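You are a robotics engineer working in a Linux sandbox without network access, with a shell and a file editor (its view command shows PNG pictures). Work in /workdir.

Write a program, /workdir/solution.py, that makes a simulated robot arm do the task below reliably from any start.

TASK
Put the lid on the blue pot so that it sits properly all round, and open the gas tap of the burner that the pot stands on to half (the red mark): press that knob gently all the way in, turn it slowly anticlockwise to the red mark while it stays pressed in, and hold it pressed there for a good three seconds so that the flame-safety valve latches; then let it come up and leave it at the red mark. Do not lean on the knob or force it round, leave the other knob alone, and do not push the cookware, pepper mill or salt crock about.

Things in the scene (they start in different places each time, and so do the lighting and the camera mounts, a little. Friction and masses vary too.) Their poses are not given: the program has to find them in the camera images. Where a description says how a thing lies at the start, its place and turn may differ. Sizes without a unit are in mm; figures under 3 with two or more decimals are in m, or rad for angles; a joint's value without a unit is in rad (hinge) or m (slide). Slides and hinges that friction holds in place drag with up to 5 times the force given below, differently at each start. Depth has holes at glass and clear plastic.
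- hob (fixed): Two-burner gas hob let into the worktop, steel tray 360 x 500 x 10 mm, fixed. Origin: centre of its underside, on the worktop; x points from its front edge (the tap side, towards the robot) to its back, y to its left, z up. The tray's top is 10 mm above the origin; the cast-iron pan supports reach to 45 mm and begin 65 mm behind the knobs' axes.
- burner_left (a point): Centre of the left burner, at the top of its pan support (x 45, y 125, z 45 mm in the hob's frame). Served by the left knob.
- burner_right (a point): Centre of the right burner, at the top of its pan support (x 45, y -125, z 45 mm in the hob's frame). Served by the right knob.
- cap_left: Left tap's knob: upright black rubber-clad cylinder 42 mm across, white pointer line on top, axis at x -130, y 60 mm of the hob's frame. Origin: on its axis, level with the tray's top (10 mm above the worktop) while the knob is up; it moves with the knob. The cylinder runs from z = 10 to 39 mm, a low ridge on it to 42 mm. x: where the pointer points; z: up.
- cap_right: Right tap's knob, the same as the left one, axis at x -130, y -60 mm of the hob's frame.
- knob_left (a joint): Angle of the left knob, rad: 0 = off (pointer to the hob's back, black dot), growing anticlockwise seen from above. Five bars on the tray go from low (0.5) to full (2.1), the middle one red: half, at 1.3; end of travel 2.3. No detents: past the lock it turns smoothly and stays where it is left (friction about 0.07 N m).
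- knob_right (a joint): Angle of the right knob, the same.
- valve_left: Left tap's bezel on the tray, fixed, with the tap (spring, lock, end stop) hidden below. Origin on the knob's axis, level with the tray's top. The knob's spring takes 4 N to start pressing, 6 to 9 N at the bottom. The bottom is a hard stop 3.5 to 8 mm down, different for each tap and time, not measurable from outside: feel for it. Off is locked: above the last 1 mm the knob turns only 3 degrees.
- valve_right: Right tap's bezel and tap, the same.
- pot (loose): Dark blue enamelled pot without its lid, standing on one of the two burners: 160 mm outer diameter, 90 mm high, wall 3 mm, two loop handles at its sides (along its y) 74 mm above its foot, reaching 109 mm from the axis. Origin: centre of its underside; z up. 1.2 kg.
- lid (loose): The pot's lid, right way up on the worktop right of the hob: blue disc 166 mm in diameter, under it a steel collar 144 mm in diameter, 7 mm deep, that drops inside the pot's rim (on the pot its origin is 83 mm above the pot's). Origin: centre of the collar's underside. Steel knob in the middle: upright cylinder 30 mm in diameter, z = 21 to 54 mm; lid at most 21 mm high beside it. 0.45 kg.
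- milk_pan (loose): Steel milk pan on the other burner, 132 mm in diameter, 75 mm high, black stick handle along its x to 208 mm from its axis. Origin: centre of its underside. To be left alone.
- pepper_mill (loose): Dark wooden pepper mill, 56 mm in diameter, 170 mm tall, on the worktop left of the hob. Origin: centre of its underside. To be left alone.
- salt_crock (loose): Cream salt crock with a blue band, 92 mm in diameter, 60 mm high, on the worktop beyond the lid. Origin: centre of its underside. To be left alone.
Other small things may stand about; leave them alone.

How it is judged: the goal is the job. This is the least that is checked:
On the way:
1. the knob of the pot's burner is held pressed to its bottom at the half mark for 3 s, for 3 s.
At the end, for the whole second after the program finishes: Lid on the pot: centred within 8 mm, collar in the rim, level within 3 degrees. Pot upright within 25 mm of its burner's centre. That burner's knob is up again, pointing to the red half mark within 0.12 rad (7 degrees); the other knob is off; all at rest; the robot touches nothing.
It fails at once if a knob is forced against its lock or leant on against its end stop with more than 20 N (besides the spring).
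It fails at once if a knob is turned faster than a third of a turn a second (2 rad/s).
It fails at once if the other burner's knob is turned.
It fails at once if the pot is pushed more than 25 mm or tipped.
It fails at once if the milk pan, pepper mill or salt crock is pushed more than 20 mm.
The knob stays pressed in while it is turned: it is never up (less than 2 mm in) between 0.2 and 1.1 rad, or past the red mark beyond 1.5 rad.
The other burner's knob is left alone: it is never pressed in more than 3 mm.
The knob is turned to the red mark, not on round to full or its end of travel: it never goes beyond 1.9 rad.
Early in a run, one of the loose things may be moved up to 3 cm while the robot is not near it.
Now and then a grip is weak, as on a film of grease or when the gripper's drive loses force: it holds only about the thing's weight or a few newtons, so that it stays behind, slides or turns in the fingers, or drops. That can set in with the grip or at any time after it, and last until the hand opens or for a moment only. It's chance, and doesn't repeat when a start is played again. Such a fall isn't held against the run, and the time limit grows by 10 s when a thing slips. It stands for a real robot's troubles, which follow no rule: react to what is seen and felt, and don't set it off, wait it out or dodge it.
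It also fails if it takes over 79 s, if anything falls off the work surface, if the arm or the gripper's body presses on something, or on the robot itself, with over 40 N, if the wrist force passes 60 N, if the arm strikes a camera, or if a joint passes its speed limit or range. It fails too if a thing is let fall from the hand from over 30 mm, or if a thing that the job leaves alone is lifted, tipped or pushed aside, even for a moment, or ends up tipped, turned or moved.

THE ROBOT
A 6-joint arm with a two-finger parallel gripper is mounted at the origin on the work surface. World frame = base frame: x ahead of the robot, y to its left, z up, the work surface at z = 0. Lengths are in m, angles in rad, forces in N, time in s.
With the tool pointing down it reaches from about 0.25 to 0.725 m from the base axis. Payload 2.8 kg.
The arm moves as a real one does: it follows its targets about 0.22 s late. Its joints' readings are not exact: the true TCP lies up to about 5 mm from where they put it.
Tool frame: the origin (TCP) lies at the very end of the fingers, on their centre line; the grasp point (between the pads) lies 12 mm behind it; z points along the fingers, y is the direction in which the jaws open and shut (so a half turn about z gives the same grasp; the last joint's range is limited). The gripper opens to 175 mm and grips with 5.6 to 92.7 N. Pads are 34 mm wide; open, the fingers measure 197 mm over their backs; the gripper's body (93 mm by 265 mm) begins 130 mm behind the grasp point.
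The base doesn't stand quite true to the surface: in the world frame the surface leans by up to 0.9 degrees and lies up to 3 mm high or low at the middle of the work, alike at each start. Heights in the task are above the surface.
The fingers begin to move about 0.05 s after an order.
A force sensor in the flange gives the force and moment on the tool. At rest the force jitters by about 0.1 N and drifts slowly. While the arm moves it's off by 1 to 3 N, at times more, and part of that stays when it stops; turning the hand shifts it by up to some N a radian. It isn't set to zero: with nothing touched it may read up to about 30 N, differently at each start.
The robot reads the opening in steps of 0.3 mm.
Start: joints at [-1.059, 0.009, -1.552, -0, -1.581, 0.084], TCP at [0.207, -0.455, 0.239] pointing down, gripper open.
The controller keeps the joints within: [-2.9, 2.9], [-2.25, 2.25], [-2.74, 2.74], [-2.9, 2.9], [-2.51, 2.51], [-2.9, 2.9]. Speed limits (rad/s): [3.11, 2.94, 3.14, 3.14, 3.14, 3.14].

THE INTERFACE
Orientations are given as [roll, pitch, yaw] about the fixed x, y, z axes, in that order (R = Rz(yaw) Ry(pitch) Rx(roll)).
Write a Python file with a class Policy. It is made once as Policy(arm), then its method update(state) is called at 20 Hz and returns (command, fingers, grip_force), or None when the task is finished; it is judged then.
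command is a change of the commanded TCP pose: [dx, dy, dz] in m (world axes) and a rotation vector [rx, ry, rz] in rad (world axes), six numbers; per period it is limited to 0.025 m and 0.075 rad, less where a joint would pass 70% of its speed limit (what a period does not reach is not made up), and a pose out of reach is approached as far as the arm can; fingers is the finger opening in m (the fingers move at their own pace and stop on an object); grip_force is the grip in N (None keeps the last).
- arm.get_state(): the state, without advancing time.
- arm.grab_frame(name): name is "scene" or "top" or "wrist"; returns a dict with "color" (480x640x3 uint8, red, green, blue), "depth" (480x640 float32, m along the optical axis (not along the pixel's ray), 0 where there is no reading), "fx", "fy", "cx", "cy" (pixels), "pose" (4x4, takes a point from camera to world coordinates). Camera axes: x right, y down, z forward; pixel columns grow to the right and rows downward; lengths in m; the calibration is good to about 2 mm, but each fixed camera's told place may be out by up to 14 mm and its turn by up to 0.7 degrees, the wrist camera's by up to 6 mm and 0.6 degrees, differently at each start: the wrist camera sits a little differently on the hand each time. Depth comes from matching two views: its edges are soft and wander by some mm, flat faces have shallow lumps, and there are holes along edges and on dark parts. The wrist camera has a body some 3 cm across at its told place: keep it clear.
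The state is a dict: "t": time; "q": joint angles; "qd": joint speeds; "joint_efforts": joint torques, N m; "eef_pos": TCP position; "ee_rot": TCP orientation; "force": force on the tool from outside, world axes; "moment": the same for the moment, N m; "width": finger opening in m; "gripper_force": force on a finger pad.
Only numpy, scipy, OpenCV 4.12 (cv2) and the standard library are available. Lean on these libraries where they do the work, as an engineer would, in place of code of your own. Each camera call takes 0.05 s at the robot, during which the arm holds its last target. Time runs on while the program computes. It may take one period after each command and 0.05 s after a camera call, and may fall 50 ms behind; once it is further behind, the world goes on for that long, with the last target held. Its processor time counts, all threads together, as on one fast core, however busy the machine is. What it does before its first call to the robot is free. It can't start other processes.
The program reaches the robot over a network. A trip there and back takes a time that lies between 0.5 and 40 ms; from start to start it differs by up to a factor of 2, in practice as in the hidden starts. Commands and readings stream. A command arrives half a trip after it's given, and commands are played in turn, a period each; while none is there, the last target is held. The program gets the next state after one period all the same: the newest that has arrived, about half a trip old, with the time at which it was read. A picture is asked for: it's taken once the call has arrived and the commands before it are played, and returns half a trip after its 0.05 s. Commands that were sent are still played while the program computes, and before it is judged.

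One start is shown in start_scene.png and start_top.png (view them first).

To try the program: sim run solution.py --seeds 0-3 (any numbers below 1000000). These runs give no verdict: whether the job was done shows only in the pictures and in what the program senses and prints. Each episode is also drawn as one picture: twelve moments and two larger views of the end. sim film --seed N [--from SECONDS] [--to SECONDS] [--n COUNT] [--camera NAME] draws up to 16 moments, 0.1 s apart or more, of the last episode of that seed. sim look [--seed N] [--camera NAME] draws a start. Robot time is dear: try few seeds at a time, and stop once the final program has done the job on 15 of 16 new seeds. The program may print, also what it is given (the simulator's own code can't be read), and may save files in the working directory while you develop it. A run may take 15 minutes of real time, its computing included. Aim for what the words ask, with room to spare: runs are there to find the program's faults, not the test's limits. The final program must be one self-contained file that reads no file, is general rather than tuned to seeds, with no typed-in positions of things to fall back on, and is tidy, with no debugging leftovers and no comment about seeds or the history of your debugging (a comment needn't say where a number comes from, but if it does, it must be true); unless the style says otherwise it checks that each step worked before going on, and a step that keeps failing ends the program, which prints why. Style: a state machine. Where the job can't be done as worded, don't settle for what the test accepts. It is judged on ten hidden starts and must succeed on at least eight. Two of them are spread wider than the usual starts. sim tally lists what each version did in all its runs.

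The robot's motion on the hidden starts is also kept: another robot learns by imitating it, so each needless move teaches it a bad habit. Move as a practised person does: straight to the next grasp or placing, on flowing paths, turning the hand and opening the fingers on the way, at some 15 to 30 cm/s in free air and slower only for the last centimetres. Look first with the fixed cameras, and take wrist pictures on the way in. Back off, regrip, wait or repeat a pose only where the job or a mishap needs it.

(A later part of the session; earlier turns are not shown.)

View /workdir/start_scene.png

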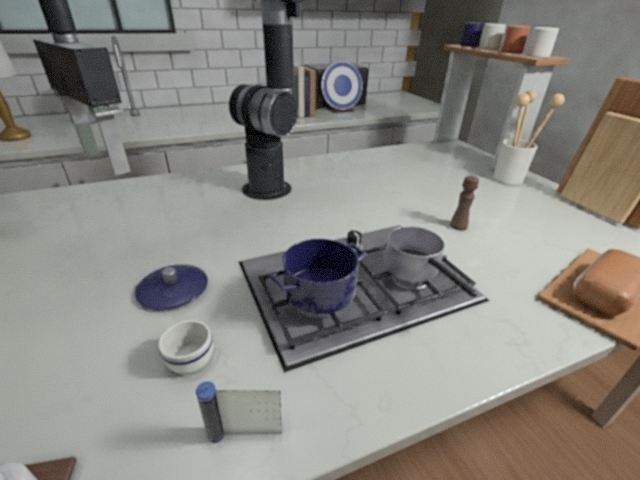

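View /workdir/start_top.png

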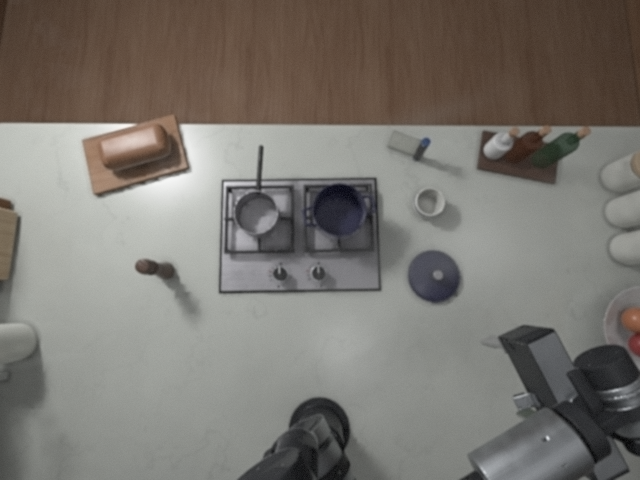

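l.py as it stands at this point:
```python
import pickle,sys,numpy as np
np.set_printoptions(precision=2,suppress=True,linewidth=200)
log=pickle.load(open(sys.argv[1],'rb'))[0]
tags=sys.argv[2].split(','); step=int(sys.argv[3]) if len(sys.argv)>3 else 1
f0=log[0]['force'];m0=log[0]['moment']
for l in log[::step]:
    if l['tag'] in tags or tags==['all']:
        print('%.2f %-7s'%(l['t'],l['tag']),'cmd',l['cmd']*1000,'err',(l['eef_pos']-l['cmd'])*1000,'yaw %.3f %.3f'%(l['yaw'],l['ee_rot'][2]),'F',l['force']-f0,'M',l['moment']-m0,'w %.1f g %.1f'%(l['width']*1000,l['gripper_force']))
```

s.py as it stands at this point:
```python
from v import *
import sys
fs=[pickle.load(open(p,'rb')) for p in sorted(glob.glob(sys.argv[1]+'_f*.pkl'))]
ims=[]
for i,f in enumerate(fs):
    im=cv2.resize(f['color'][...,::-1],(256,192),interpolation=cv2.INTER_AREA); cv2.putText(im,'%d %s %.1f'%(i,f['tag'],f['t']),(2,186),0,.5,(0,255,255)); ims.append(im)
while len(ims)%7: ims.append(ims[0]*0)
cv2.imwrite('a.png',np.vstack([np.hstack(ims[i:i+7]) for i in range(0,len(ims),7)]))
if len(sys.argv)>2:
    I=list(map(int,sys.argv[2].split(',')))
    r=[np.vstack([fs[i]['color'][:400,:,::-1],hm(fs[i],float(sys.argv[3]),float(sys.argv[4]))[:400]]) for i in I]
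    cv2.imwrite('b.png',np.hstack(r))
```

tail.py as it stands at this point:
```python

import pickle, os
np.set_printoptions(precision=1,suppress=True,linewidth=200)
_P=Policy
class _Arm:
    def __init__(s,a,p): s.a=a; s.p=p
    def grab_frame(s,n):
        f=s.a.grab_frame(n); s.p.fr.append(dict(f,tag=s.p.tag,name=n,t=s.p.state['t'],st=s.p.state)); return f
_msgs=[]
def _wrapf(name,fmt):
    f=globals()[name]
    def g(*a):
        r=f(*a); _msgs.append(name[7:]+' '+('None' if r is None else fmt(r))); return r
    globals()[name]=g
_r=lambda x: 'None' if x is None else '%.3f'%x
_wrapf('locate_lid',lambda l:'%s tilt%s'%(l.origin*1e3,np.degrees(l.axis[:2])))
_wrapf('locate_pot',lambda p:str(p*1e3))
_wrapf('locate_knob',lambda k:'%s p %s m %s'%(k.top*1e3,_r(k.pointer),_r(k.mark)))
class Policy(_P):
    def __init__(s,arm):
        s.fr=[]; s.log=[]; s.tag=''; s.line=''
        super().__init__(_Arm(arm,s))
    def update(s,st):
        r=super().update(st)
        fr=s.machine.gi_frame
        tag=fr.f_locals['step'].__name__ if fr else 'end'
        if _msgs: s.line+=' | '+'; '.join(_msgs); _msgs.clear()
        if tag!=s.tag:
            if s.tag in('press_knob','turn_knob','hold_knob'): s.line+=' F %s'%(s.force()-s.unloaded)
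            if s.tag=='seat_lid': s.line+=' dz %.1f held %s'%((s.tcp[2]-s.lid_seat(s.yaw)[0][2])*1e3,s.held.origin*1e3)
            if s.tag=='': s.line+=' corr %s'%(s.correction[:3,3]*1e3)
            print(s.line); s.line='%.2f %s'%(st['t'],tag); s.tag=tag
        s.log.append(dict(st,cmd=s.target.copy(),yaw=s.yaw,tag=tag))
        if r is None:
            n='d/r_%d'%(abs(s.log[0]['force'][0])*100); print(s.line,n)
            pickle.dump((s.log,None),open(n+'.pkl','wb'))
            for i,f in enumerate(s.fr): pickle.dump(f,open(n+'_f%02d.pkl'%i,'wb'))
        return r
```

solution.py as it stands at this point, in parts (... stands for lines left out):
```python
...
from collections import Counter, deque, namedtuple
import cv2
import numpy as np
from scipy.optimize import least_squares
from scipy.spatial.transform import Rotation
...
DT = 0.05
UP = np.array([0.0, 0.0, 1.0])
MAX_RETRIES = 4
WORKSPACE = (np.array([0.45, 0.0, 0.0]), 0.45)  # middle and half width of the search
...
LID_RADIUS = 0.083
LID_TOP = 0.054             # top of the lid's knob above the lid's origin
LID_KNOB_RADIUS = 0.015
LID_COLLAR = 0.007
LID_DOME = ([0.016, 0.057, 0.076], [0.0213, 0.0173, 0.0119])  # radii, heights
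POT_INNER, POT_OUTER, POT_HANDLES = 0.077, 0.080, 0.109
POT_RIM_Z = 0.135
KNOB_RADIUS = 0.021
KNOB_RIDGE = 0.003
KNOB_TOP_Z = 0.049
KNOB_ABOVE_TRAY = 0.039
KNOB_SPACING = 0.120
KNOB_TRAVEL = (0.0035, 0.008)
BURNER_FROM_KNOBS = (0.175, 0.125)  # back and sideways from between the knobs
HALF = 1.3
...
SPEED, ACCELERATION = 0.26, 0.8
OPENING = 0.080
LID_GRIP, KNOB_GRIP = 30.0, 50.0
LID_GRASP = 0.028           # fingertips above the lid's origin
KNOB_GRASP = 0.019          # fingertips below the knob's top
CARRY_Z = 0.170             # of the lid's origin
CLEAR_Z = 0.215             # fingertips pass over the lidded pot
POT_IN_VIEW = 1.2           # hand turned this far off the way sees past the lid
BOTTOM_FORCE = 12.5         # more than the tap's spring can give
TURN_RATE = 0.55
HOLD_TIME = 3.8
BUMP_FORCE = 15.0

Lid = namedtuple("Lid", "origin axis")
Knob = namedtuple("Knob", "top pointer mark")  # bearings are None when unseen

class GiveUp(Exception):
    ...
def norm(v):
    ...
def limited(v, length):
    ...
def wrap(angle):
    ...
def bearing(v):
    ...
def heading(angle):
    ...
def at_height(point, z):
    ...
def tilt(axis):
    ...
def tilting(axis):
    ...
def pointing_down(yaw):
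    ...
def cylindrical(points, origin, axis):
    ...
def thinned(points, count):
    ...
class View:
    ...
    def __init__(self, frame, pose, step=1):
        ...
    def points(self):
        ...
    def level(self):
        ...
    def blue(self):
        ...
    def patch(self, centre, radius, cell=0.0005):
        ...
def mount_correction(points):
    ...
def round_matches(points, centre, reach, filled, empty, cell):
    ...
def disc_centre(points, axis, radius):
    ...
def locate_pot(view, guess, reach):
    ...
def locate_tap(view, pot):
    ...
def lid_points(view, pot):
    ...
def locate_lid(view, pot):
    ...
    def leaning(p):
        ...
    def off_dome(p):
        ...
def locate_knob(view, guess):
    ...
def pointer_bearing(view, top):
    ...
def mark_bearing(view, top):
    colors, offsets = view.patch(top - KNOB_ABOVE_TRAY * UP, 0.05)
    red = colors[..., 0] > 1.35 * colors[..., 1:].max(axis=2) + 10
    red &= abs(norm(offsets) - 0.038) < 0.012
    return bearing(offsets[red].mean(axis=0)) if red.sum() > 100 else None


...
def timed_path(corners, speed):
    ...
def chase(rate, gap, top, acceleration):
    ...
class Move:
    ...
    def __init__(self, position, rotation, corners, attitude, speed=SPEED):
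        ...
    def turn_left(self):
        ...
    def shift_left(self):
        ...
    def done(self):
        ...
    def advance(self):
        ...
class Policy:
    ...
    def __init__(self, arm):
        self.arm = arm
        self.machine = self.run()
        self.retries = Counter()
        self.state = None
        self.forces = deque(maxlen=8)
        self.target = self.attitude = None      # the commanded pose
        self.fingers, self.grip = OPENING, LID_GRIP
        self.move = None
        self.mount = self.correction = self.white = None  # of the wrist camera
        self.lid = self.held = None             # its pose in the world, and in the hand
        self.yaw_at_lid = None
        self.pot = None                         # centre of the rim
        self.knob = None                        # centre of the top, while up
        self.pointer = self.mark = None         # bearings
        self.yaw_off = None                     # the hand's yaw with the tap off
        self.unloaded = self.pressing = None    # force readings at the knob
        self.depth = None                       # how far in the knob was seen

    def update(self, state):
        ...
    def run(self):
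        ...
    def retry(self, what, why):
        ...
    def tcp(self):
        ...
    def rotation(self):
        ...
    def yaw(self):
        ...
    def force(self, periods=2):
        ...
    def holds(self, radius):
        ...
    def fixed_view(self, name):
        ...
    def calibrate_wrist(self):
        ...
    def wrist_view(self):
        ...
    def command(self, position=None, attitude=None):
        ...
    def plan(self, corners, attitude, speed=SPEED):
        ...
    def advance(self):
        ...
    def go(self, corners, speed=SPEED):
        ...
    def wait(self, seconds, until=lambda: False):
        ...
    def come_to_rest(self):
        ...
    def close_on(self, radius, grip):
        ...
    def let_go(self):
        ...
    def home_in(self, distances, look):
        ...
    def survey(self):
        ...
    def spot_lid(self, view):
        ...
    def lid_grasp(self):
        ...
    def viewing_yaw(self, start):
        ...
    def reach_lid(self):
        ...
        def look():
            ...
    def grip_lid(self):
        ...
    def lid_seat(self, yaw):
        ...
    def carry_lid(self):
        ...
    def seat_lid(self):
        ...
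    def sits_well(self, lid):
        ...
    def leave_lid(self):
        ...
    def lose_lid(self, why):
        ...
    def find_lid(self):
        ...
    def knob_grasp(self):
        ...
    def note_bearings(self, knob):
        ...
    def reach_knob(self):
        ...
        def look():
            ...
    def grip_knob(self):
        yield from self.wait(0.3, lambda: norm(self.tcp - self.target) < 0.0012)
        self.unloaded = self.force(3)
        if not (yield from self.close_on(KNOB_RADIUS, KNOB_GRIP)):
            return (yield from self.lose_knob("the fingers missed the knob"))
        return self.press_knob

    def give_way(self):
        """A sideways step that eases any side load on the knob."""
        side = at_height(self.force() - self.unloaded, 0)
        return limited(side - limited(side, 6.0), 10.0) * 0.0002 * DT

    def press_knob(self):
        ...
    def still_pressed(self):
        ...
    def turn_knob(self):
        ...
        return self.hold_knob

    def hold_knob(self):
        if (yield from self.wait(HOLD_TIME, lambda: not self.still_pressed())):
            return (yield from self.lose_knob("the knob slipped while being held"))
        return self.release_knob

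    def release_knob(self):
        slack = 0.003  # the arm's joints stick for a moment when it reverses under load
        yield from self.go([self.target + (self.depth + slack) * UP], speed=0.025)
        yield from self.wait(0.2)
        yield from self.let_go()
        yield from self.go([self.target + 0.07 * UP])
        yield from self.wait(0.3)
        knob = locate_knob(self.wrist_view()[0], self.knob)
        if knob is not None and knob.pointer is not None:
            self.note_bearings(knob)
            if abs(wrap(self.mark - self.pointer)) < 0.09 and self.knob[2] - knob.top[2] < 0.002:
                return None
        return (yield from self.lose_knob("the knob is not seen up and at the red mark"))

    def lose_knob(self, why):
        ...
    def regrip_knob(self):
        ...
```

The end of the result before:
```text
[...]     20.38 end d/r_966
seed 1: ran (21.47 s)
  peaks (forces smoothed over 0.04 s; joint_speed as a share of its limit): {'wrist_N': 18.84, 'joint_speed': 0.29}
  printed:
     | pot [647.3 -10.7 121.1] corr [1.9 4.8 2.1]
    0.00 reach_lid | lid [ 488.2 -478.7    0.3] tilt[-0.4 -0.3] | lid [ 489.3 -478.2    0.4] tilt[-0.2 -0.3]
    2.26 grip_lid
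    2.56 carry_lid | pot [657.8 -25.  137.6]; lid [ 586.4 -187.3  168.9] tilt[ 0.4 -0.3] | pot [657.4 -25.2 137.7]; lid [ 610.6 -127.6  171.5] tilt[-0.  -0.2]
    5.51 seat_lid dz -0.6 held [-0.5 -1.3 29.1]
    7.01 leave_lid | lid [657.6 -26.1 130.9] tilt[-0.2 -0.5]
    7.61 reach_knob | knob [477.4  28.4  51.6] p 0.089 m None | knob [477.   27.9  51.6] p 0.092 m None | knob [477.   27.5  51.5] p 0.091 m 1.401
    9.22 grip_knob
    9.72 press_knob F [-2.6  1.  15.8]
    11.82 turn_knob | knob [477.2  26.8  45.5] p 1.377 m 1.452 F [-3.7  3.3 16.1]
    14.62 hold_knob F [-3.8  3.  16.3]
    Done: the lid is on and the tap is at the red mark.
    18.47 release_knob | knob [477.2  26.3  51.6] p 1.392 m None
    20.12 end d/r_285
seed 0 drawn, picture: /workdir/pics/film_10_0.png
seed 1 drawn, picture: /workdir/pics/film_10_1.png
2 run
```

```bash
cd /workdir; python3 l.py d/r_966.pkl seat_lid,press_knob,turn_knob,release_knob 2 | cut -c1-170; python3 s.py d/r_966
```

View /workdir/pics/film_10_0.png

View /workdir/a.png

```text
5.08 seat_lid cmd [641.11 -82.68 171.51] err [-3.1  -5.23  9.78] yaw -0.142 -0.140 F [-5.58 -1.29 -6.92] M [-0.06 -0.15 -0.13] w 29.5 g 30.0
5.17 seat_lid cmd [641.11 -82.68 170.91] err [-1.07 -2.21  5.15] yaw -0.142 -0.141 F [-6.82 -2.57 -6.19] M [-0.21 -0.   -0.13] w 29.5 g 30.0
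5.28 seat_lid cmd [641.11 -82.68 169.71] err [-0.63 -1.51  4.1 ] yaw -0.142 -0.143 F [-6.72 -2.37 -5.53] M [-0.28  0.04 -0.12] w 29.5 g 30.0
5.38 seat_lid cmd [641.11 -82.68 168.51] err [-0.12 -1.26  4.26] yaw -0.142 -0.143 F [-6.62 -1.71 -4.96] M [-0.29  0.03 -0.13] w 29.5 g 30.0
5.47 seat_lid cmd [641.11 -82.68 167.31] err [ 0.01 -0.95  4.14] yaw -0.142 -0.143 F [-6.73 -2.11 -4.99] M [-0.28  0.03 -0.13] w 29.5 g 30.0
5.58 seat_lid cmd [641.11 -82.68 166.11] err [-0.01 -0.63  3.8 ] yaw -0.142 -0.143 F [-6.64 -1.97 -5.26] M [-0.29  0.03 -0.13] w 29.5 g 30.0
5.67 seat_lid cmd [641.11 -82.68 164.91] err [-0.02 -0.39  3.58] yaw -0.142 -0.143 F [-6.14 -2.06 -4.86] M [-0.29  0.04 -0.13] w 29.5 g 30.0
5.78 seat_lid cmd [641.11 -82.68 163.71] err [-0.03 -0.22  3.45] yaw -0.142 -0.142 F [-6.51 -2.2  -4.83] M [-0.29  0.04 -0.13] w 29.5 g 30.0
5.88 seat_lid cmd [641.11 -82.68 162.51] err [ 0.   -0.17  3.42] yaw -0.142 -0.142 F [-6.36 -2.22 -4.9 ] M [-0.28  0.03 -0.13] w 29.5 g 30.0
5.97 seat_lid cmd [641.11 -82.68 161.31] err [-0.   -0.12  3.4 ] yaw -0.142 -0.142 F [-6.44 -2.18 -4.78] M [-0.29  0.04 -0.12] w 29.5 g 30.0
6.08 seat_lid cmd [641.11 -82.68 160.61] err [ 0.   -0.1   2.87] yaw -0.142 -0.142 F [-6.64 -1.68 -5.02] M [-0.28  0.03 -0.12] w 29.5 g 30.0
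6.17 seat_lid cmd [641.11 -82.68 159.91] err [-0.01 -0.1   2.4 ] yaw -0.142 -0.142 F [-6.65 -1.94 -4.91] M [-0.28  0.03 -0.13] w 29.5 g 30.0
6.28 seat_lid cmd [641.11 -82.68 159.21] err [-0.02 -0.08  2.19] yaw -0.142 -0.142 F [-6.68 -1.98 -5.18] M [-0.28  0.03 -0.12] w 29.5 g 30.0
6.38 seat_lid cmd [641.11 -82.68 158.51] err [ 0.01 -0.07  2.13] yaw -0.142 -0.142 F [-6.14 -1.8  -5.41] M [-0.28  0.02 -0.13] w 29.5 g 30.0
6.47 seat_lid cmd [641.11 -82.68 158.16] err [ 0.01 -0.1   1.89] yaw -0.142 -0.142 F [-7.4  -1.19  0.15] M [-0.22  0.21 -0.14] w 29.5 g 30.0
6.58 seat_lid cmd [641.11 -82.68 158.16] err [ 0.05 -0.12  1.84] yaw -0.142 -0.142 F [-9.1  -1.4   6.92] M [-0.16  0.67 -0.14] w 29.5 g 30.0
9.38 press_knob cmd [473.15  -2.77  31.94] err [-0.14  0.12  1.03] yaw -0.838 -0.837 F [-5.7  -1.79  3.94] M [-0.55  0.86 -0.04] w 40.9 g 50.0
9.47 press_knob cmd [473.15  -2.77  31.24] err [-0.14  0.08  1.74] yaw -0.838 -0.837 F [-5.58 -1.85  4.43] M [-0.57  0.92 -0.04] w 40.9 g 50.0
9.57 press_knob cmd [473.15  -2.77  30.54] err [-0.15  0.11  2.24] yaw -0.838 -0.837 F [-4.88 -1.75  4.74] M [-0.48  0.7  -0.03] w 40.9 g 50.0
9.68 press_knob cmd [473.15  -2.77  29.84] err [-0.14  0.1   2.24] yaw -0.838 -0.838 F [-5.08 -2.25  5.29] M [-0.48  0.68 -0.03] w 40.9 g 50.0
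9.78 press_knob cmd [473.15  -2.77  29.54] err [-0.13  0.11  1.78] yaw -0.838 -0.837 F [-5.22 -1.92  5.54] M [-0.47  0.71 -0.04] w 40.9 g 50.0
9.88 press_knob cmd [473.15  -2.77  29.24] err [-0.13  0.12  1.44] yaw -0.838 -0.837 F [-5.13 -1.58  5.82] M [-0.44  0.71 -0.03] w 40.9 g 50.0
9.97 press_knob cmd [473.15  -2.77  28.94] err [-0.15  0.11  1.28] yaw -0.838 -0.837 F [-5.51 -1.78  6.26] M [-0.45  0.73 -0.04] w 40.9 g 50.0
10.07 press_knob cmd [473.15  -2.77  28.64] err [-0.12  0.11  1.25] yaw -0.838 -0.837 F [-5.56 -1.62  6.51] M [-0.44  0.76 -0.04] w 40.9 g 50.0
10.18 press_knob cmd [473.15  -2.77  28.34] err [-0.12  0.12  1.25] yaw -0.838 -0.837 F [-5.11 -1.56  6.55] M [-0.43  0.76 -0.04] w 40.9 g 50.0
10.28 press_knob cmd [473.15  -2.77  28.04] err [-0.13  0.1   1.24] yaw -0.838 -0.837 F [-5.32 -1.92  6.71] M [-0.44  0.77 -0.04] w 40.9 g 50.0
10.38 press_knob cmd [473.15  -2.77  27.74] err [-0.12  0.11  1.24] yaw -0.838 -0.838 F [-5.22 -1.67  6.95] M [-0.43  0.79 -0.04] w 40.9 g 50.0
10.47 press_knob cmd [473.15  -2.77  27.44] err [-0.13  0.12  1.26] yaw -0.838 -0.837 F [-5.23 -1.64  7.04] M [-0.42  0.8  -0.04] w 40.9 g 50.0
10.57 press_knob cmd [473.15  -2.77  27.14] err [-0.11  0.11  1.28] yaw -0.838 -0.837 F [-5.66 -1.54  7.2 ] M [-0.42  0.81 -0.03] w 40.9 g 50.0
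10.68 press_knob cmd [473.15  -2.77  26.84] err [-0.1   0.12  1.3 ] yaw -0.838 -0.838 F [-5.42 -1.47  7.48] M [-0.41  0.82 -0.04] w 40.9 g 50.0
10.78 press_knob cmd [473.15  -2.77  26.54] err [-0.11  0.11  1.3 ] yaw -0.838 -0.837 F [-5.57 -1.44  7.51] M [-0.41  0.83 -0.03] w 40.9 g 50.0
10.88 press_knob cmd [473.15  -2.77  26.24] err [-0.1   0.1   1.33] yaw -0.838 -0.837 F [-5.57 -1.4   7.73] M [-0.41  0.84 -0.05] w 40.9 g 50.0
10.97 press_knob cmd [473.15  -2.77  25.94] err [-0.12  0.1   1.33] yaw -0.838 -0.837 F [-5.52 -1.67  7.73] M [-0.4   0.86 -0.04] w 40.9 g 50.0
11.07 press_knob cmd [473.15  -2.77  25.64] err [-0.08  0.13  1.37] yaw -0.838 -0.837 F [-5.84 -1.26  7.5 ] M [-0.4   0.87 -0.04] w 40.9 g 50.0
11.18 press_knob cmd [473.15  -2.77  25.34] err [-0.11  0.1   1.36] yaw -0.838 -0.837 F [-6.1  -1.5   7.61] M [-0.4   0.88 -0.03] w 40.9 g 50.0
11.28 press_knob cmd [473.15  -2.77  25.04] err [-0.1   0.11  1.37] yaw -0.838 -0.837 F [-6.27 -1.42  7.88] M [-0.4   0.9  -0.03] w 40.9 g 50.0
11.38 press_knob cmd [473.15  -2.77  24.74] err [-0.08  0.1   1.39] yaw -0.838 -0.837 F [-6.07 -1.73  7.89] M [-0.4   0.91 -0.04] w 40.9 g 50.0
11.47 press_knob cmd [473.15  -2.77  24.44] err [-0.09  0.09  1.4 ] yaw -0.838 -0.837 F [-5.87 -1.39  7.76] M [-0.39  0.91 -0.04] w 40.9 g 50.0
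11.57 press_knob cmd [473.15  -2.77  24.14] err [-0.07  0.12  1.44] yaw -0.838 -0.837 F [-5.96 -1.32  8.47] M [-0.38  0.92 -0.03] w 40.9 g 50.0
11.68 press_knob cmd [473.15  -2.77  23.84] err [-0.07  0.12  1.44] yaw -0.838 -0.837 F [-6.09 -1.7   8.72] M [-0.38  0.93 -0.03] w 40.9 g 50.0
11.78 press_knob cmd [473.15  -2.77  23.79] err [-0.05  0.12  1.4 ] yaw -0.838 -0.837 F [-6.41 -1.34 12.91] M [-0.41  1.15 -0.04] w 40.9 g 50.0
11.88 press_knob cmd [473.15  -2.77  23.79] err [-0.04  0.12  1.36] yaw -0.838 -0.837 F [-7.2  -1.65 14.76] M [-0.46  1.31 -0.03] w 40.9 g 50.0
11.97 turn_knob cmd [473.15  -2.77  23.79] err [-0.03  0.1   1.34] yaw -0.832 -0.837 F [-7.28 -1.86 15.62] M [-0.48  1.39 -0.03] w 40.9 g 50.0
12.07 turn_knob cmd [473.15  -2.77  23.79] err [-0.04  0.1   1.33] yaw -0.804 -0.837 F [-7.46 -1.38 16.  ] M [-0.49  1.43 -0.05] w 40.9 g 50.0
12.18 turn_knob cmd [473.15  -2.77  23.79] err [-0.06  0.09  1.31] yaw -0.754 -0.831 F [-7.57 -1.9  15.87] M [-0.52  1.46 -0.21] w 40.9 g 50.0
12.28 turn_knob cmd [473.15  -2.77  23.79] err [-0.03  0.11  1.34] yaw -0.699 -0.811 F [-8.26 -1.37 16.14] M [-0.56  1.53 -0.23] w 40.9 g 50.0
12.38 turn_knob cmd [473.14  -2.77  23.79] err [-0.05  0.1   1.35] yaw -0.644 -0.774 F [-8.93 -2.19 16.13] M [-0.72  1.64 -0.23] w 40.9 g 50.0
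12.47 turn_knob cmd [473.12  -2.78  23.79] err [-0.04  0.09  1.33] yaw -0.589 -0.726 F [-9.88 -2.72 17.29] M [-0.93  1.79 -0.25] w 40.9 g 50.0
12.57 turn_knob cmd [473.08  -2.79  23.79] err [-0.03  0.09  1.31] yaw -0.534 -0.675 F [-10.02  -3.12  17.58] M [-1.11  1.88 -0.26] w 40.9 g 50.0
12.68 turn_knob cmd [473.03  -2.81  23.79] err [-0.01  0.08  1.3 ] yaw -0.479 -0.621 F [-10.73  -4.09  17.93] M [-1.1   1.88 -0.26] w 40.9 g 50.0
12.78 turn_knob cmd [472.97  -2.84  23.79] err [0.03 0.07 1.29] yaw -0.424 -0.566 F [-10.88  -3.82  18.38] M [-1.15  1.89 -0.27] w 40.9 g 50.0
12.88 turn_knob cmd [472.9   -2.87  23.79] err [0.08 0.09 1.28] yaw -0.369 -0.511 F [-11.67  -4.29  19.66] M [-1.23  1.92 -0.29] w 40.9 g 50.0
12.97 turn_knob cmd [472.83  -2.91  23.79] err [0.14 0.07 1.26] yaw -0.314 -0.456 F [-11.    -5.08  20.65] M [-1.27  1.9  -0.3 ] w 40.9 g 50.0
13.07 turn_knob cmd [472.76  -2.95  23.79] err [0.18 0.09 1.25] yaw -0.259 -0.401 F [-11.17  -4.77  21.05] M [-1.31  1.88 -0.3 ] w 40.9 g 50.0
13.18 turn_knob cmd [472.68  -2.98  23.79] err [0.27 0.06 1.24] yaw -0.204 -0.346 F [-12.02  -3.69  22.2 ] M [-0.91  1.83 -0.31] w 40.9 g 50.0
13.28 turn_knob cmd [472.59  -3.02  23.79] err [0.33 0.06 1.23] yaw -0.149 -0.291 F [-12.44  -3.92  21.9 ] M [-0.94  1.78 -0.32] w 40.9 g 50.0
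13.38 turn_knob cmd [472.51  -3.05  23.79] err [0.38 0.06 1.21] yaw -0.094 -0.236 F [-12.11  -3.69  23.27] M [-0.92  1.72 -0.33] w 40.9 g 50.0
13.47 turn_knob cmd [472.42  -3.08  23.79] err [0.45 0.06 1.19] yaw -0.039 -0.181 F [-12.86  -4.34  24.85] M [-0.94  1.65 -0.33] w 40.9 g 50.0
13.57 turn_knob cmd [472.33  -3.12  23.79] err [0.53 0.05 1.18] yaw 0.016 -0.126 F [-12.2   -5.37  25.15] M [-0.94  1.58 -0.34] w 40.9 g 50.0
13.68 turn_knob cmd [472.24  -3.16  23.79] err [ 0.58 -0.01  1.14] yaw 0.071 -0.071 F [-12.22  -6.72  26.74] M [-1.4   1.53 -0.36] w 40.9 g 50.0
13.78 turn_knob cmd [472.15  -3.19  23.79] err [ 0.66 -0.05  1.12] yaw 0.126 -0.016 F [-12.8   -7.36  28.29] M [-1.32  1.5  -0.36] w 40.9 g 50.0
13.88 turn_knob cmd [472.04  -3.23  23.79] err [ 0.8  -0.06  1.12] yaw 0.181 0.039 F [-13.26  -7.48  28.86] M [-1.36  1.49 -0.36] w 40.9 g 50.0
13.97 turn_knob cmd [471.93  -3.28  23.79] err [0.87 0.03 1.08] yaw 0.236 0.094 F [-14.42   0.09  31.75] M [ 0.37  1.56 -0.39] w 40.9 g 50.0
14.07 turn_knob cmd [471.82  -3.33  23.79] err [ 1.02 -0.05  1.08] yaw 0.291 0.149 F [-12.15  -5.58  29.73] M [-0.95  1.36 -0.34] w 40.9 g 50.0
14.18 turn_knob cmd [471.72  -3.35  23.79] err [ 1.09 -0.06  1.07] yaw 0.346 0.204 F [-14.34  -1.46  31.49] M [ 0.47  1.6  -0.4 ] w 40.9 g 50.0
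14.28 turn_knob cmd [471.62  -3.38  23.79] err [ 1.16 -0.02  1.07] yaw 0.397 0.259 F [-14.09   1.14  28.88] M [ 0.31  1.41 -0.39] w 40.9 g 50.0
14.38 turn_knob cmd [471.52  -3.41  23.79] err [ 1.32 -0.16  1.09] yaw 0.434 0.314 F [-10.82 -10.52  29.54] M [-0.73  1.07 -0.39] w 40.9 g 50.0
14.47 turn_knob cmd [471.41  -3.44  23.79] err [ 1.39 -0.05  1.09] yaw 0.456 0.365 F [-13.8   -3.1   30.82] M [ 0.27  1.47 -0.38] w 40.9 g 50.0
14.57 turn_knob cmd [471.32  -3.49  23.79] err [ 1.48 -0.01  1.08] yaw 0.462 0.406 F [-13.56  -1.77  29.4 ] M [ 0.49  1.42 -0.39] w 40.9 g 50.0
14.68 turn_knob cmd [471.21  -3.52  23.79] err [ 1.59 -0.06  1.09] yaw 0.462 0.435 F [-13.97  -2.26  27.83] M [-0.4   0.97 -0.39] w 40.9 g 50.0
18.62 release_knob cmd [471.15  -3.54  24.6 ] err [ 1.65 -0.08  0.28] yaw 0.462 0.462 F [-13.42  -2.06  28.88] M [ 0.97  1.42 -0.36] w 40.9 g 50.0
18.73 release_knob cmd [471.15  -3.54  26.99] err [ 1.63 -0.08 -2.12] yaw 0.462 0.462 F [-13.48  -1.88  29.23] M [ 0.98  1.42 -0.36] w 40.9 g 50.0
18.82 release_knob cmd [471.15  -3.54  29.38] err [ 1.66 -0.1  -4.38] yaw 0.462 0.462 F [-13.11  -2.61  19.96] M [ 0.32  1.24 -0.36] w 40.9 g 50.0
18.93 release_knob cmd [471.15  -3.54  31.77] err [ 1.62 -0.14 -6.45] yaw 0.462 0.462 F [-10.45  -5.51   7.94] M [-0.23  0.54 -0.36] w 40.9 g 50.0
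19.02 release_knob cmd [471.15  -3.54  34.15] err [ 1.5  -0.15 -7.86] yaw 0.462 0.463 F [-7.07 -6.02  7.41] M [-0.35 -0.45 -0.37] w 40.9 g 50.0
19.12 release_knob cmd [471.15  -3.54  34.96] err [ 1.4  -0.16 -7.11] yaw 0.462 0.463 F [-5.18 -6.32  6.88] M [-0.44 -1.05 -0.37] w 40.9 g 50.0
19.23 release_knob cmd [471.15  -3.54  34.96] err [ 1.37 -0.15 -4.98] yaw 0.462 0.462 F [-5.28 -5.84  6.22] M [-0.48 -1.   -0.37] w 40.9 g 50.0
19.32 release_knob cmd [471.15  -3.54  34.96] err [ 1.37 -0.16 -3.58] yaw 0.462 0.462 F [-5.25 -6.22  4.63] M [-0.53 -1.   -0.35] w 40.9 g 50.0
19.43 release_knob cmd [471.15  -3.54  34.96] err [ 0.33 -0.25 -3.24] yaw 0.462 0.463 F [-8.36 -5.88 -0.14] M [-0.47 -0.07 -0.2 ] w 46.4 g 0.0
19.52 release_knob cmd [471.15  -3.54  38.85] err [-1.12 -0.34 -6.87] yaw 0.462 0.463 F [-8.   -6.03  0.01] M [-0.43 -0.09 -0.2 ] w 68.4 g 0.0
19.62 release_knob cmd [471.15  -3.54  50.51] err [ -1.14  -0.35 -17.33] yaw 0.462 0.463 F [-8.14 -5.28 -0.6 ] M [-0.43 -0.08 -0.2 ] w 78.7 g 0.0
19.73 release_knob cmd [471.15  -3.54  69.96] err [ -1.05  -0.11 -33.07] yaw 0.462 0.463 F [-8.91 -5.54 -1.13] M [-0.42 -0.08 -0.2 ] w 79.8 g 0.0
19.82 release_knob cmd [471.15  -3.54  89.4 ] err [ -0.97  -0.16 -43.51] yaw 0.462 0.463 F [-9.09 -6.15 -2.26] M [-0.45 -0.07 -0.2 ] w 80.1 g 0.0
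19.93 release_knob cmd [471.15  -3.54 101.07] err [ -0.3   -0.16 -39.68] yaw 0.462 0.462 F [-9.06 -6.24 -0.34] M [-0.44 -0.07 -0.2 ] w 80.1 g 0.0
20.02 release_knob cmd [471.15  -3.54 104.96] err [  0.82  -0.1  -25.77] yaw 0.462 0.462 F [-8.4  -6.17  0.38] M [-0.45 -0.09 -0.2 ] w 80.1 g 0.0
20.12 release_knob cmd [471.15  -3.54 104.96] err [  1.44  -0.06 -11.58] yaw 0.462 0.462 F [-8.2  -6.49  1.32] M [-0.43 -0.07 -0.2 ] w 80.1 g 0.0
20.23 release_knob cmd [471.15  -3.54 104.96] err [ 1.15 -0.07 -4.02] yaw 0.462 0.462 F [-9.03 -5.8   0.52] M [-0.44 -0.06 -0.19] w 80.1 g 0.0
20.32 release_knob cmd [471.15  -3.54 104.96] err [ 0.3  -0.16 -1.63] yaw 0.462 0.462 F [-8.13 -5.77 -0.04] M [-0.45 -0.07 -0.2 ] w 80.1 g 0.0
```

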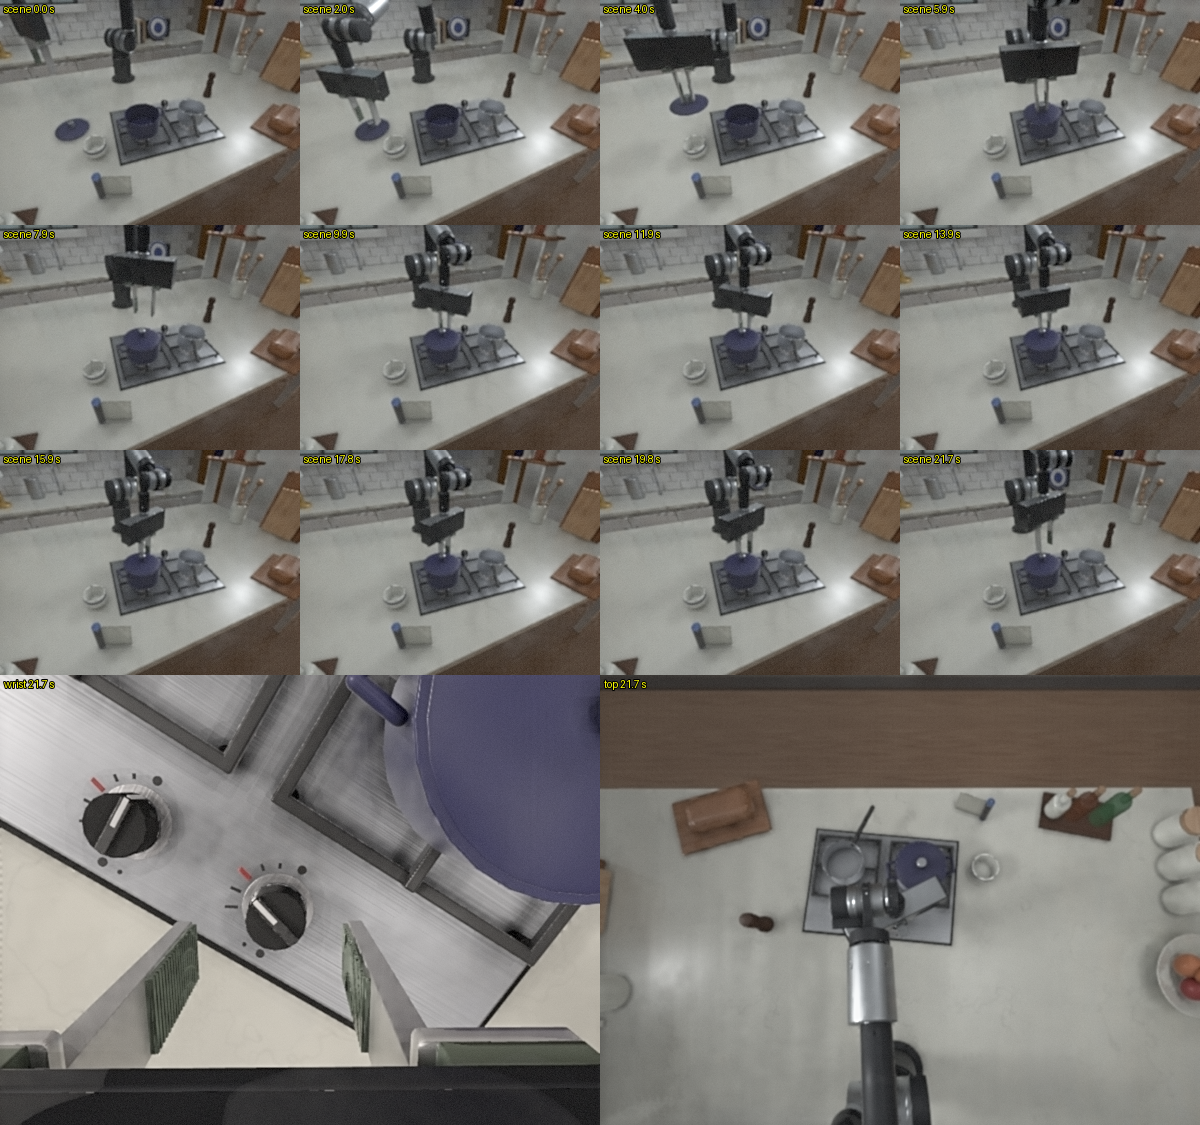

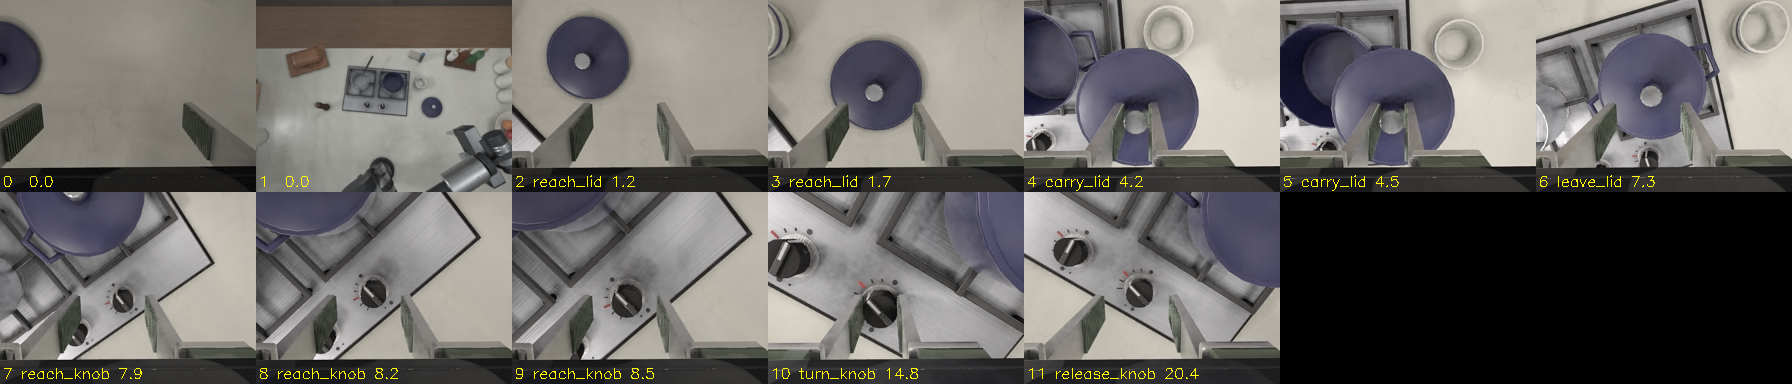

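```bash
cd /workdir; python3 - <<'E'
s=open('solution.py').read()
a=s.index("    def give_way(self):"); b=s.index("    def release_knob(self):")
s=s[:a]+'''    def push(self, periods=2):
        return self.force(periods)[2] - self.unloaded

    def press_knob(self):
        """Feel for the bottom: slowly, as the arm is stiff and follows late."""
        start, commanded = self.tcp[2], self.target[2]
        while True:
            push, travel = self.push(1), start - self.tcp[2]
            if push > BOTTOM_FORCE and travel > KNOB_TRAVEL[0] - 0.001:
                break
            if push > HEAVY_FORCE or commanded - self.target[2] > 2 * KNOB_TRAVEL[1]:
                return (yield from self.lose_knob("the knob does not go in"))
            if travel > KNOB_TRAVEL[1] + 0.002:
                return (yield from self.lose_knob("the fingers slide down the knob"))
            if commanded - self.target[2] < KNOB_TRAVEL[0] - 0.001:
                speed = 0.007
            else:
                speed = 0.003 if push < SPRING_FORCE + 0.5 else 0.001
            yield self.command(self.target - speed * DT * UP)
        if (yield from self.wait(0.15, lambda: self.push(1) < SPRING_FORCE)):
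            return (yield from self.lose_knob("the knob did not stay at its bottom"))
        return self.turn_knob

    def keep_pressed(self, turn=0.0):
        """A command that turns the hand and keeps the push firm but light."""
        push = self.push()
        rise = 0.003 if push > HEAVY_FORCE else -0.001 if push < BOTTOM_FORCE else 0.0
        return self.command(self.target + rise * DT * UP, pointing_down(self.yaw + turn))

    def slipping(self):
        return self.push() < SPRING_FORCE or self.knob[2] - self.tcp[2] > KNOB_GRASP + KNOB_TRAVEL[1] + 0.004

    def turn_knob(self):
        turn = np.clip(wrap(self.mark - self.pointer), -0.3, HALF + 0.06)
        goal, rate = self.yaw + turn, np.zeros(1)
        for _ in range(round((abs(turn) / TURN_RATE + 2.0) / DT)):
            if abs(wrap(self.state["ee_rot"][2] - goal)) < 0.015:
                break
            rate = chase(rate, np.array([goal - self.yaw]), TURN_RATE, 1.5)
            yield self.keep_pressed(rate[0] * DT)
            if self.slipping():
                return (yield from self.lose_knob("the knob slipped while being turned"))
        knob = locate_knob(self.wrist_view()[0], self.knob)
        if knob is None or knob.pointer is None:
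            self.pointer += turn
            return (yield from self.lose_knob("the pointer can't be seen"))
        self.pointer, self.depth = knob.pointer, self.knob[2] - knob.top[2]
        if self.depth < KNOB_TRAVEL[0] - 0.001:
            return (yield from self.lose_knob("the knob has come up in the fingers"))
        short = wrap(self.mark - self.pointer)
        if abs(short) > 0.3:
            return (yield from self.lose_knob("the knob did not follow the hand"))
        if abs(short) > 0.06:
            self.retry("setting the pointer", f"the pointer is {short:.2f} rad short of the mark")
            return self.turn_knob
        return self.hold_knob

    def hold_knob(self):
        for _ in range(round(HOLD_TIME / DT)):
            yield self.keep_pressed()
            if self.slipping():
                return (yield from self.lose_knob("the knob slipped while being held"))
        return self.release_knob

'''+s[b:]
s=s.replace("BOTTOM_FORCE = 12.5         # more than the tap's spring can give\n","SPRING_FORCE = 9.5          # the most that the tap's spring can give\nBOTTOM_FORCE = 12.5         # surely on the bottom\nHEAVY_FORCE = 20.0          # ease off above this\n")
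s=s.replace("self.unloaded = self.force(3)","self.unloaded = self.force(3)[2]")
s=s.replace("        self.unloaded = self.pressing = None    # force readings at the knob\n","        self.unloaded = None                    # vertical force before the knob is gripped\n")
s=s.replace("red.sum() > 100","red.sum() > 40")
open('solution.py','w').write(s)
t=open('tail.py').read()
t=t.replace("s.line+=' F %s'%(s.force()-s.unloaded)","s.line+=' F %s'%np.percentile([l['force'][2]-s.unloaded for l in s.log[-int((st['t']-s.t0)/.05)+1:]],[0,50,100])")
t=t.replace("s.tag=tag\n","s.tag=tag; s.t0=st['t']\n")
open('tail.py','w').write(t)
E
cat solution.py tail.py > dev.py; sim run dev.py --seeds 0,2,3,4,5,6
```

```text
seed 0: ran (21.61 s)
  peaks (forces smoothed over 0.04 s; joint_speed as a share of its limit): {'wrist_N': 22.66, 'joint_speed': 0.27}
  printed:
     | pot [645.6 -85.2 122.1] corr [ 3.  -0.8  2.5]
    0.00 reach_lid | lid [ 471.  -395.6    1.3] tilt[-0.6 -0.4] | lid [ 471.3 -395.1    0.9] tilt[-0.3 -0.7]
    2.25 grip_lid
    2.55 carry_lid | pot [641.9 -81.4 138. ]; lid [ 558.7 -239.2  167.4] tilt[ 0.5 -0.6] | pot [641.1 -81.7 138.4]; lid [ 589.8 -179.3  169. ] tilt[ 0.5 -0.5]
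    4.96 seat_lid dz -1.2 held [-0.5 -0.6 29.8]
    6.61 leave_lid | lid [641.4 -81.7 130.9] tilt[-0.3 -0.8]
    7.21 reach_knob | knob [474.2  -2.4  51.5] p -0.098 m None | knob [473.8  -2.1  51.7] p -0.101 m 1.227 | knob [473.1  -2.5  51.7] p -0.097 m 1.215
    8.76 grip_knob
    9.26 press_knob F [ 4.1  7.  14.7]
    11.86 turn_knob | knob [472.9  -3.2  43.6] p 1.187 m 1.284 F [15.5 18.7 20.3]
    14.66 hold_knob F [17.  17.3 17.6]
    Done: the lid is on and the tap is at the red mark.
    18.51 release_knob | knob [472.2  -2.8  51.6] p 1.209 m 1.214
    20.26 end d/r_966
seed 2: ran (20.72 s)
  peaks (forces smoothed over 0.04 s; joint_speed as a share of its limit): {'wrist_N': 16.24, 'joint_speed': 0.37}
  printed:
     | pot [634.  -81.9 121.3] corr [ 3.7 -0.6 -0.5]
    0.00 reach_lid | lid [ 573.5 -338.2    0.9] tilt[-0.3 -0.1] | lid [ 573.9 -337.5    1.2] tilt[-0.2 -0.1]
    2.71 grip_lid
    3.01 carry_lid | pot [622.5 -81.3 136.5]; lid [ 593.2 -263.7  164.1] tilt[-0.2  0.1] | pot [622.1 -81.7 136.5]; lid [ 601.9 -198.5  167.5] tilt[ 0.3 -0.1]
    5.06 seat_lid dz 0.6 held [-0.3 -0.1 28.5]
    6.46 leave_lid | lid [622.1 -82.4 130.7] tilt[-0.3 -0. ]
    7.06 reach_knob | knob [454.6  -3.2  51.4] p -0.088 m 1.257 | knob [454.5  -3.1  51.3] p -0.078 m 1.238 | knob [454.7  -3.4  51.5] p -0.079 m 1.239
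    8.67 grip_knob
    9.12 press_knob F [ 3.6  6.3 14.8]
    11.02 turn_knob | knob [454.8  -3.2  45.8] p 1.212 m 1.275 F [14.7 15.6 16.5]
    13.87 hold_knob F [15.  15.3 15.6]
    Done: the lid is on and the tap is at the red mark.
    17.72 release_knob | knob [454.9  -3.7  51.4] p 1.234 m 1.231
    19.37 end d/r_72
seed 3: ran (20.92 s)
  peaks (forces smoothed over 0.04 s; joint_speed as a share of its limit): {'wrist_N': 18.81, 'joint_speed': 0.26}
  printed:
     | pot [628.2 -96.7 120.7] corr [-0.4  0.7  3.1]
    0.00 reach_lid | lid [ 439.2 -467.    -0.3] tilt[-0.5 -0.4] | lid [ 439.6 -466.6   -0.2] tilt[-0.2 -0.5]
    2.16 grip_lid
    2.46 carry_lid | pot [629.1 -84.8 137. ]; lid [ 542.5 -263.4  168.2] tilt[ 0.4 -0.6] | pot [628.3 -84.6 137.3]; lid [ 578.8 -188.4  170.6] tilt[ 0.2 -0.6]
    5.11 seat_lid dz -0.5 held [-0.2 -0.5 28.6]
    6.66 leave_lid | lid [628.3 -84.9 130.3] tilt[-0.2 -0.5]
    7.31 reach_knob | knob [451.4 -19.7  50.8] p 0.011 m 1.333 | knob [451.7 -20.5  51.2] p 0.012 m 1.337 | knob [451.4 -21.1  51.2] p 0.000 m 1.335
    8.82 grip_knob
    9.32 press_knob F [ 3.9  6.5 15.6]
    11.22 turn_knob | knob [451.5 -21.7  45.5] p 1.329 m 1.373 F [15.9 17.2 18.4]
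    14.07 hold_knob F [16.3 16.5 16.8]
    Done: the lid is on and the tap is at the red mark.
    17.92 release_knob | knob [451.1 -21.4  50.9] p 1.340 m 1.331
    19.57 end d/r_881
seed 4: ran (20.82 s)
  peaks (forces smoothed over 0.04 s; joint_speed as a share of its limit): {'wrist_N': 19.83, 'joint_speed': 0.26}
  printed:
     | pot [647.9 -67.5 122. ] corr [-1.6  0.4 -3.1]
    0.00 reach_lid | lid [ 489.9 -325.3    0.6] tilt[-0.4 -0.4] | lid [ 490.8 -324.6    0.4] tilt[-0.2 -0.3]
    2.41 grip_lid
    2.71 carry_lid | pot [659.8 -64.5 137.1]; lid [ 550.  -228.4  167.6] tilt[ 0.1 -0.4] | pot [658.9 -64.8 137.2]; lid [ 597.  -160.8  170.4] tilt[ 0.1 -0.4]
    4.91 seat_lid dz -0.4 held [-0.2 -0.9 28.7]
    6.46 leave_lid | lid [659.1 -65.  130.4] tilt[-0.2 -0.5]
    7.06 reach_knob | knob [489.4  16.   51.4] p -0.090 m None | knob [489.   15.   51.3] p -0.093 m None | knob [488.8  15.1  51.3] p -0.080 m 1.235
    8.66 grip_knob
    9.16 press_knob F [ 4.4  6.3 15.1]
    11.11 turn_knob | knob [488.3  14.1  45.4] p 1.219 m 1.270 F [15.5 17.7 19. ]
    13.96 hold_knob F [17.2 17.5 17.7]
    Done: the lid is on and the tap is at the red mark.
    17.82 release_knob | knob [488.3  13.9  51.3] p 1.225 m 1.235
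    19.47 end d/r_2185
seed 5: ran (22.62 s)
  peaks (forces smoothed over 0.04 s; joint_speed as a share of its limit): {'wrist_N': 16.01, 'joint_speed': 0.3}
  printed:
     | pot [660.8 202.1 123.9] corr [-5.4 -1.  -0.2]
    0.00 reach_lid | lid [ 484.2 -434.7    0.4] tilt[-0.4 -0.2] | lid [ 485.3 -434.2    0.4] tilt[-0.3 -0.2]
    2.26 grip_lid
    2.56 carry_lid | pot [662.9 209.8 137.9]; lid [613.   30.1 169.1] tilt[-0.  -0.2] | pot [662.2 208.8 138.4]; lid [631.5  98.1 171.1] tilt[ 0.  -0.2]
    6.11 seat_lid dz -0.6 held [-0.8 -0.3 29.3]
    7.66 leave_lid | lid [662.4 208.3 131.8] tilt[-0.3 -0.3]
    8.26 reach_knob | knob [488.3 153.   52.1] p -0.044 m 1.280 | knob [487.8 152.6  52.1] p -0.047 m 1.268 | knob [487.9 152.8  52. ] p -0.053 m 1.270
    9.82 grip_knob
    10.32 press_knob F [ 1.9  6.8 14.8]
    12.82 turn_knob | knob [488.1 152.2  44.5] p 1.263 m 1.251 F [12.7 14.6 16.4]
    15.67 hold_knob F [14.5 14.9 15.2]
    Done: the lid is on and the tap is at the red mark.
    19.52 release_knob | knob [488.5 152.2  52.1] p 1.273 m 1.247
    21.27 end d/r_437
seed 6: ran (2.41 s)
  peaks (forces smoothed over 0.04 s; joint_speed as a share of its limit): {'wrist_N': 0.06, 'joint_speed': 0.0}
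  printed:
    0.0 s: no pot on a hob with two knobs in the top view
     | pot None corr [-0.1 -1.1  5.7]
    0.3 s: no pot on a hob with two knobs in the top view
    0.6 s: no pot on a hob with two knobs in the top view
    0.8 s: no pot on a hob with two knobs in the top view
    1.1 s: no pot on a hob with two knobs in the top view
    Stopped: the survey keeps failing; no pot on a hob with two knobs in the top view.
    0.00 survey | pot None | pot None | pot None | pot None
    1.06 end d/r_988
seed 0 drawn, picture: /workdir/pics/film_16_0.png
seed 2 drawn, picture: /workdir/pics/film_16_2.png
seed 3 drawn, picture: /workdir/pics/film_16_3.png
seed 4 drawn, picture: /workdir/pics/film_16_4.png
seed 5 drawn, picture: /workdir/pics/film_16_5.png
seed 6 drawn, picture: /workdir/pics/film_16_6.png
6 run
```

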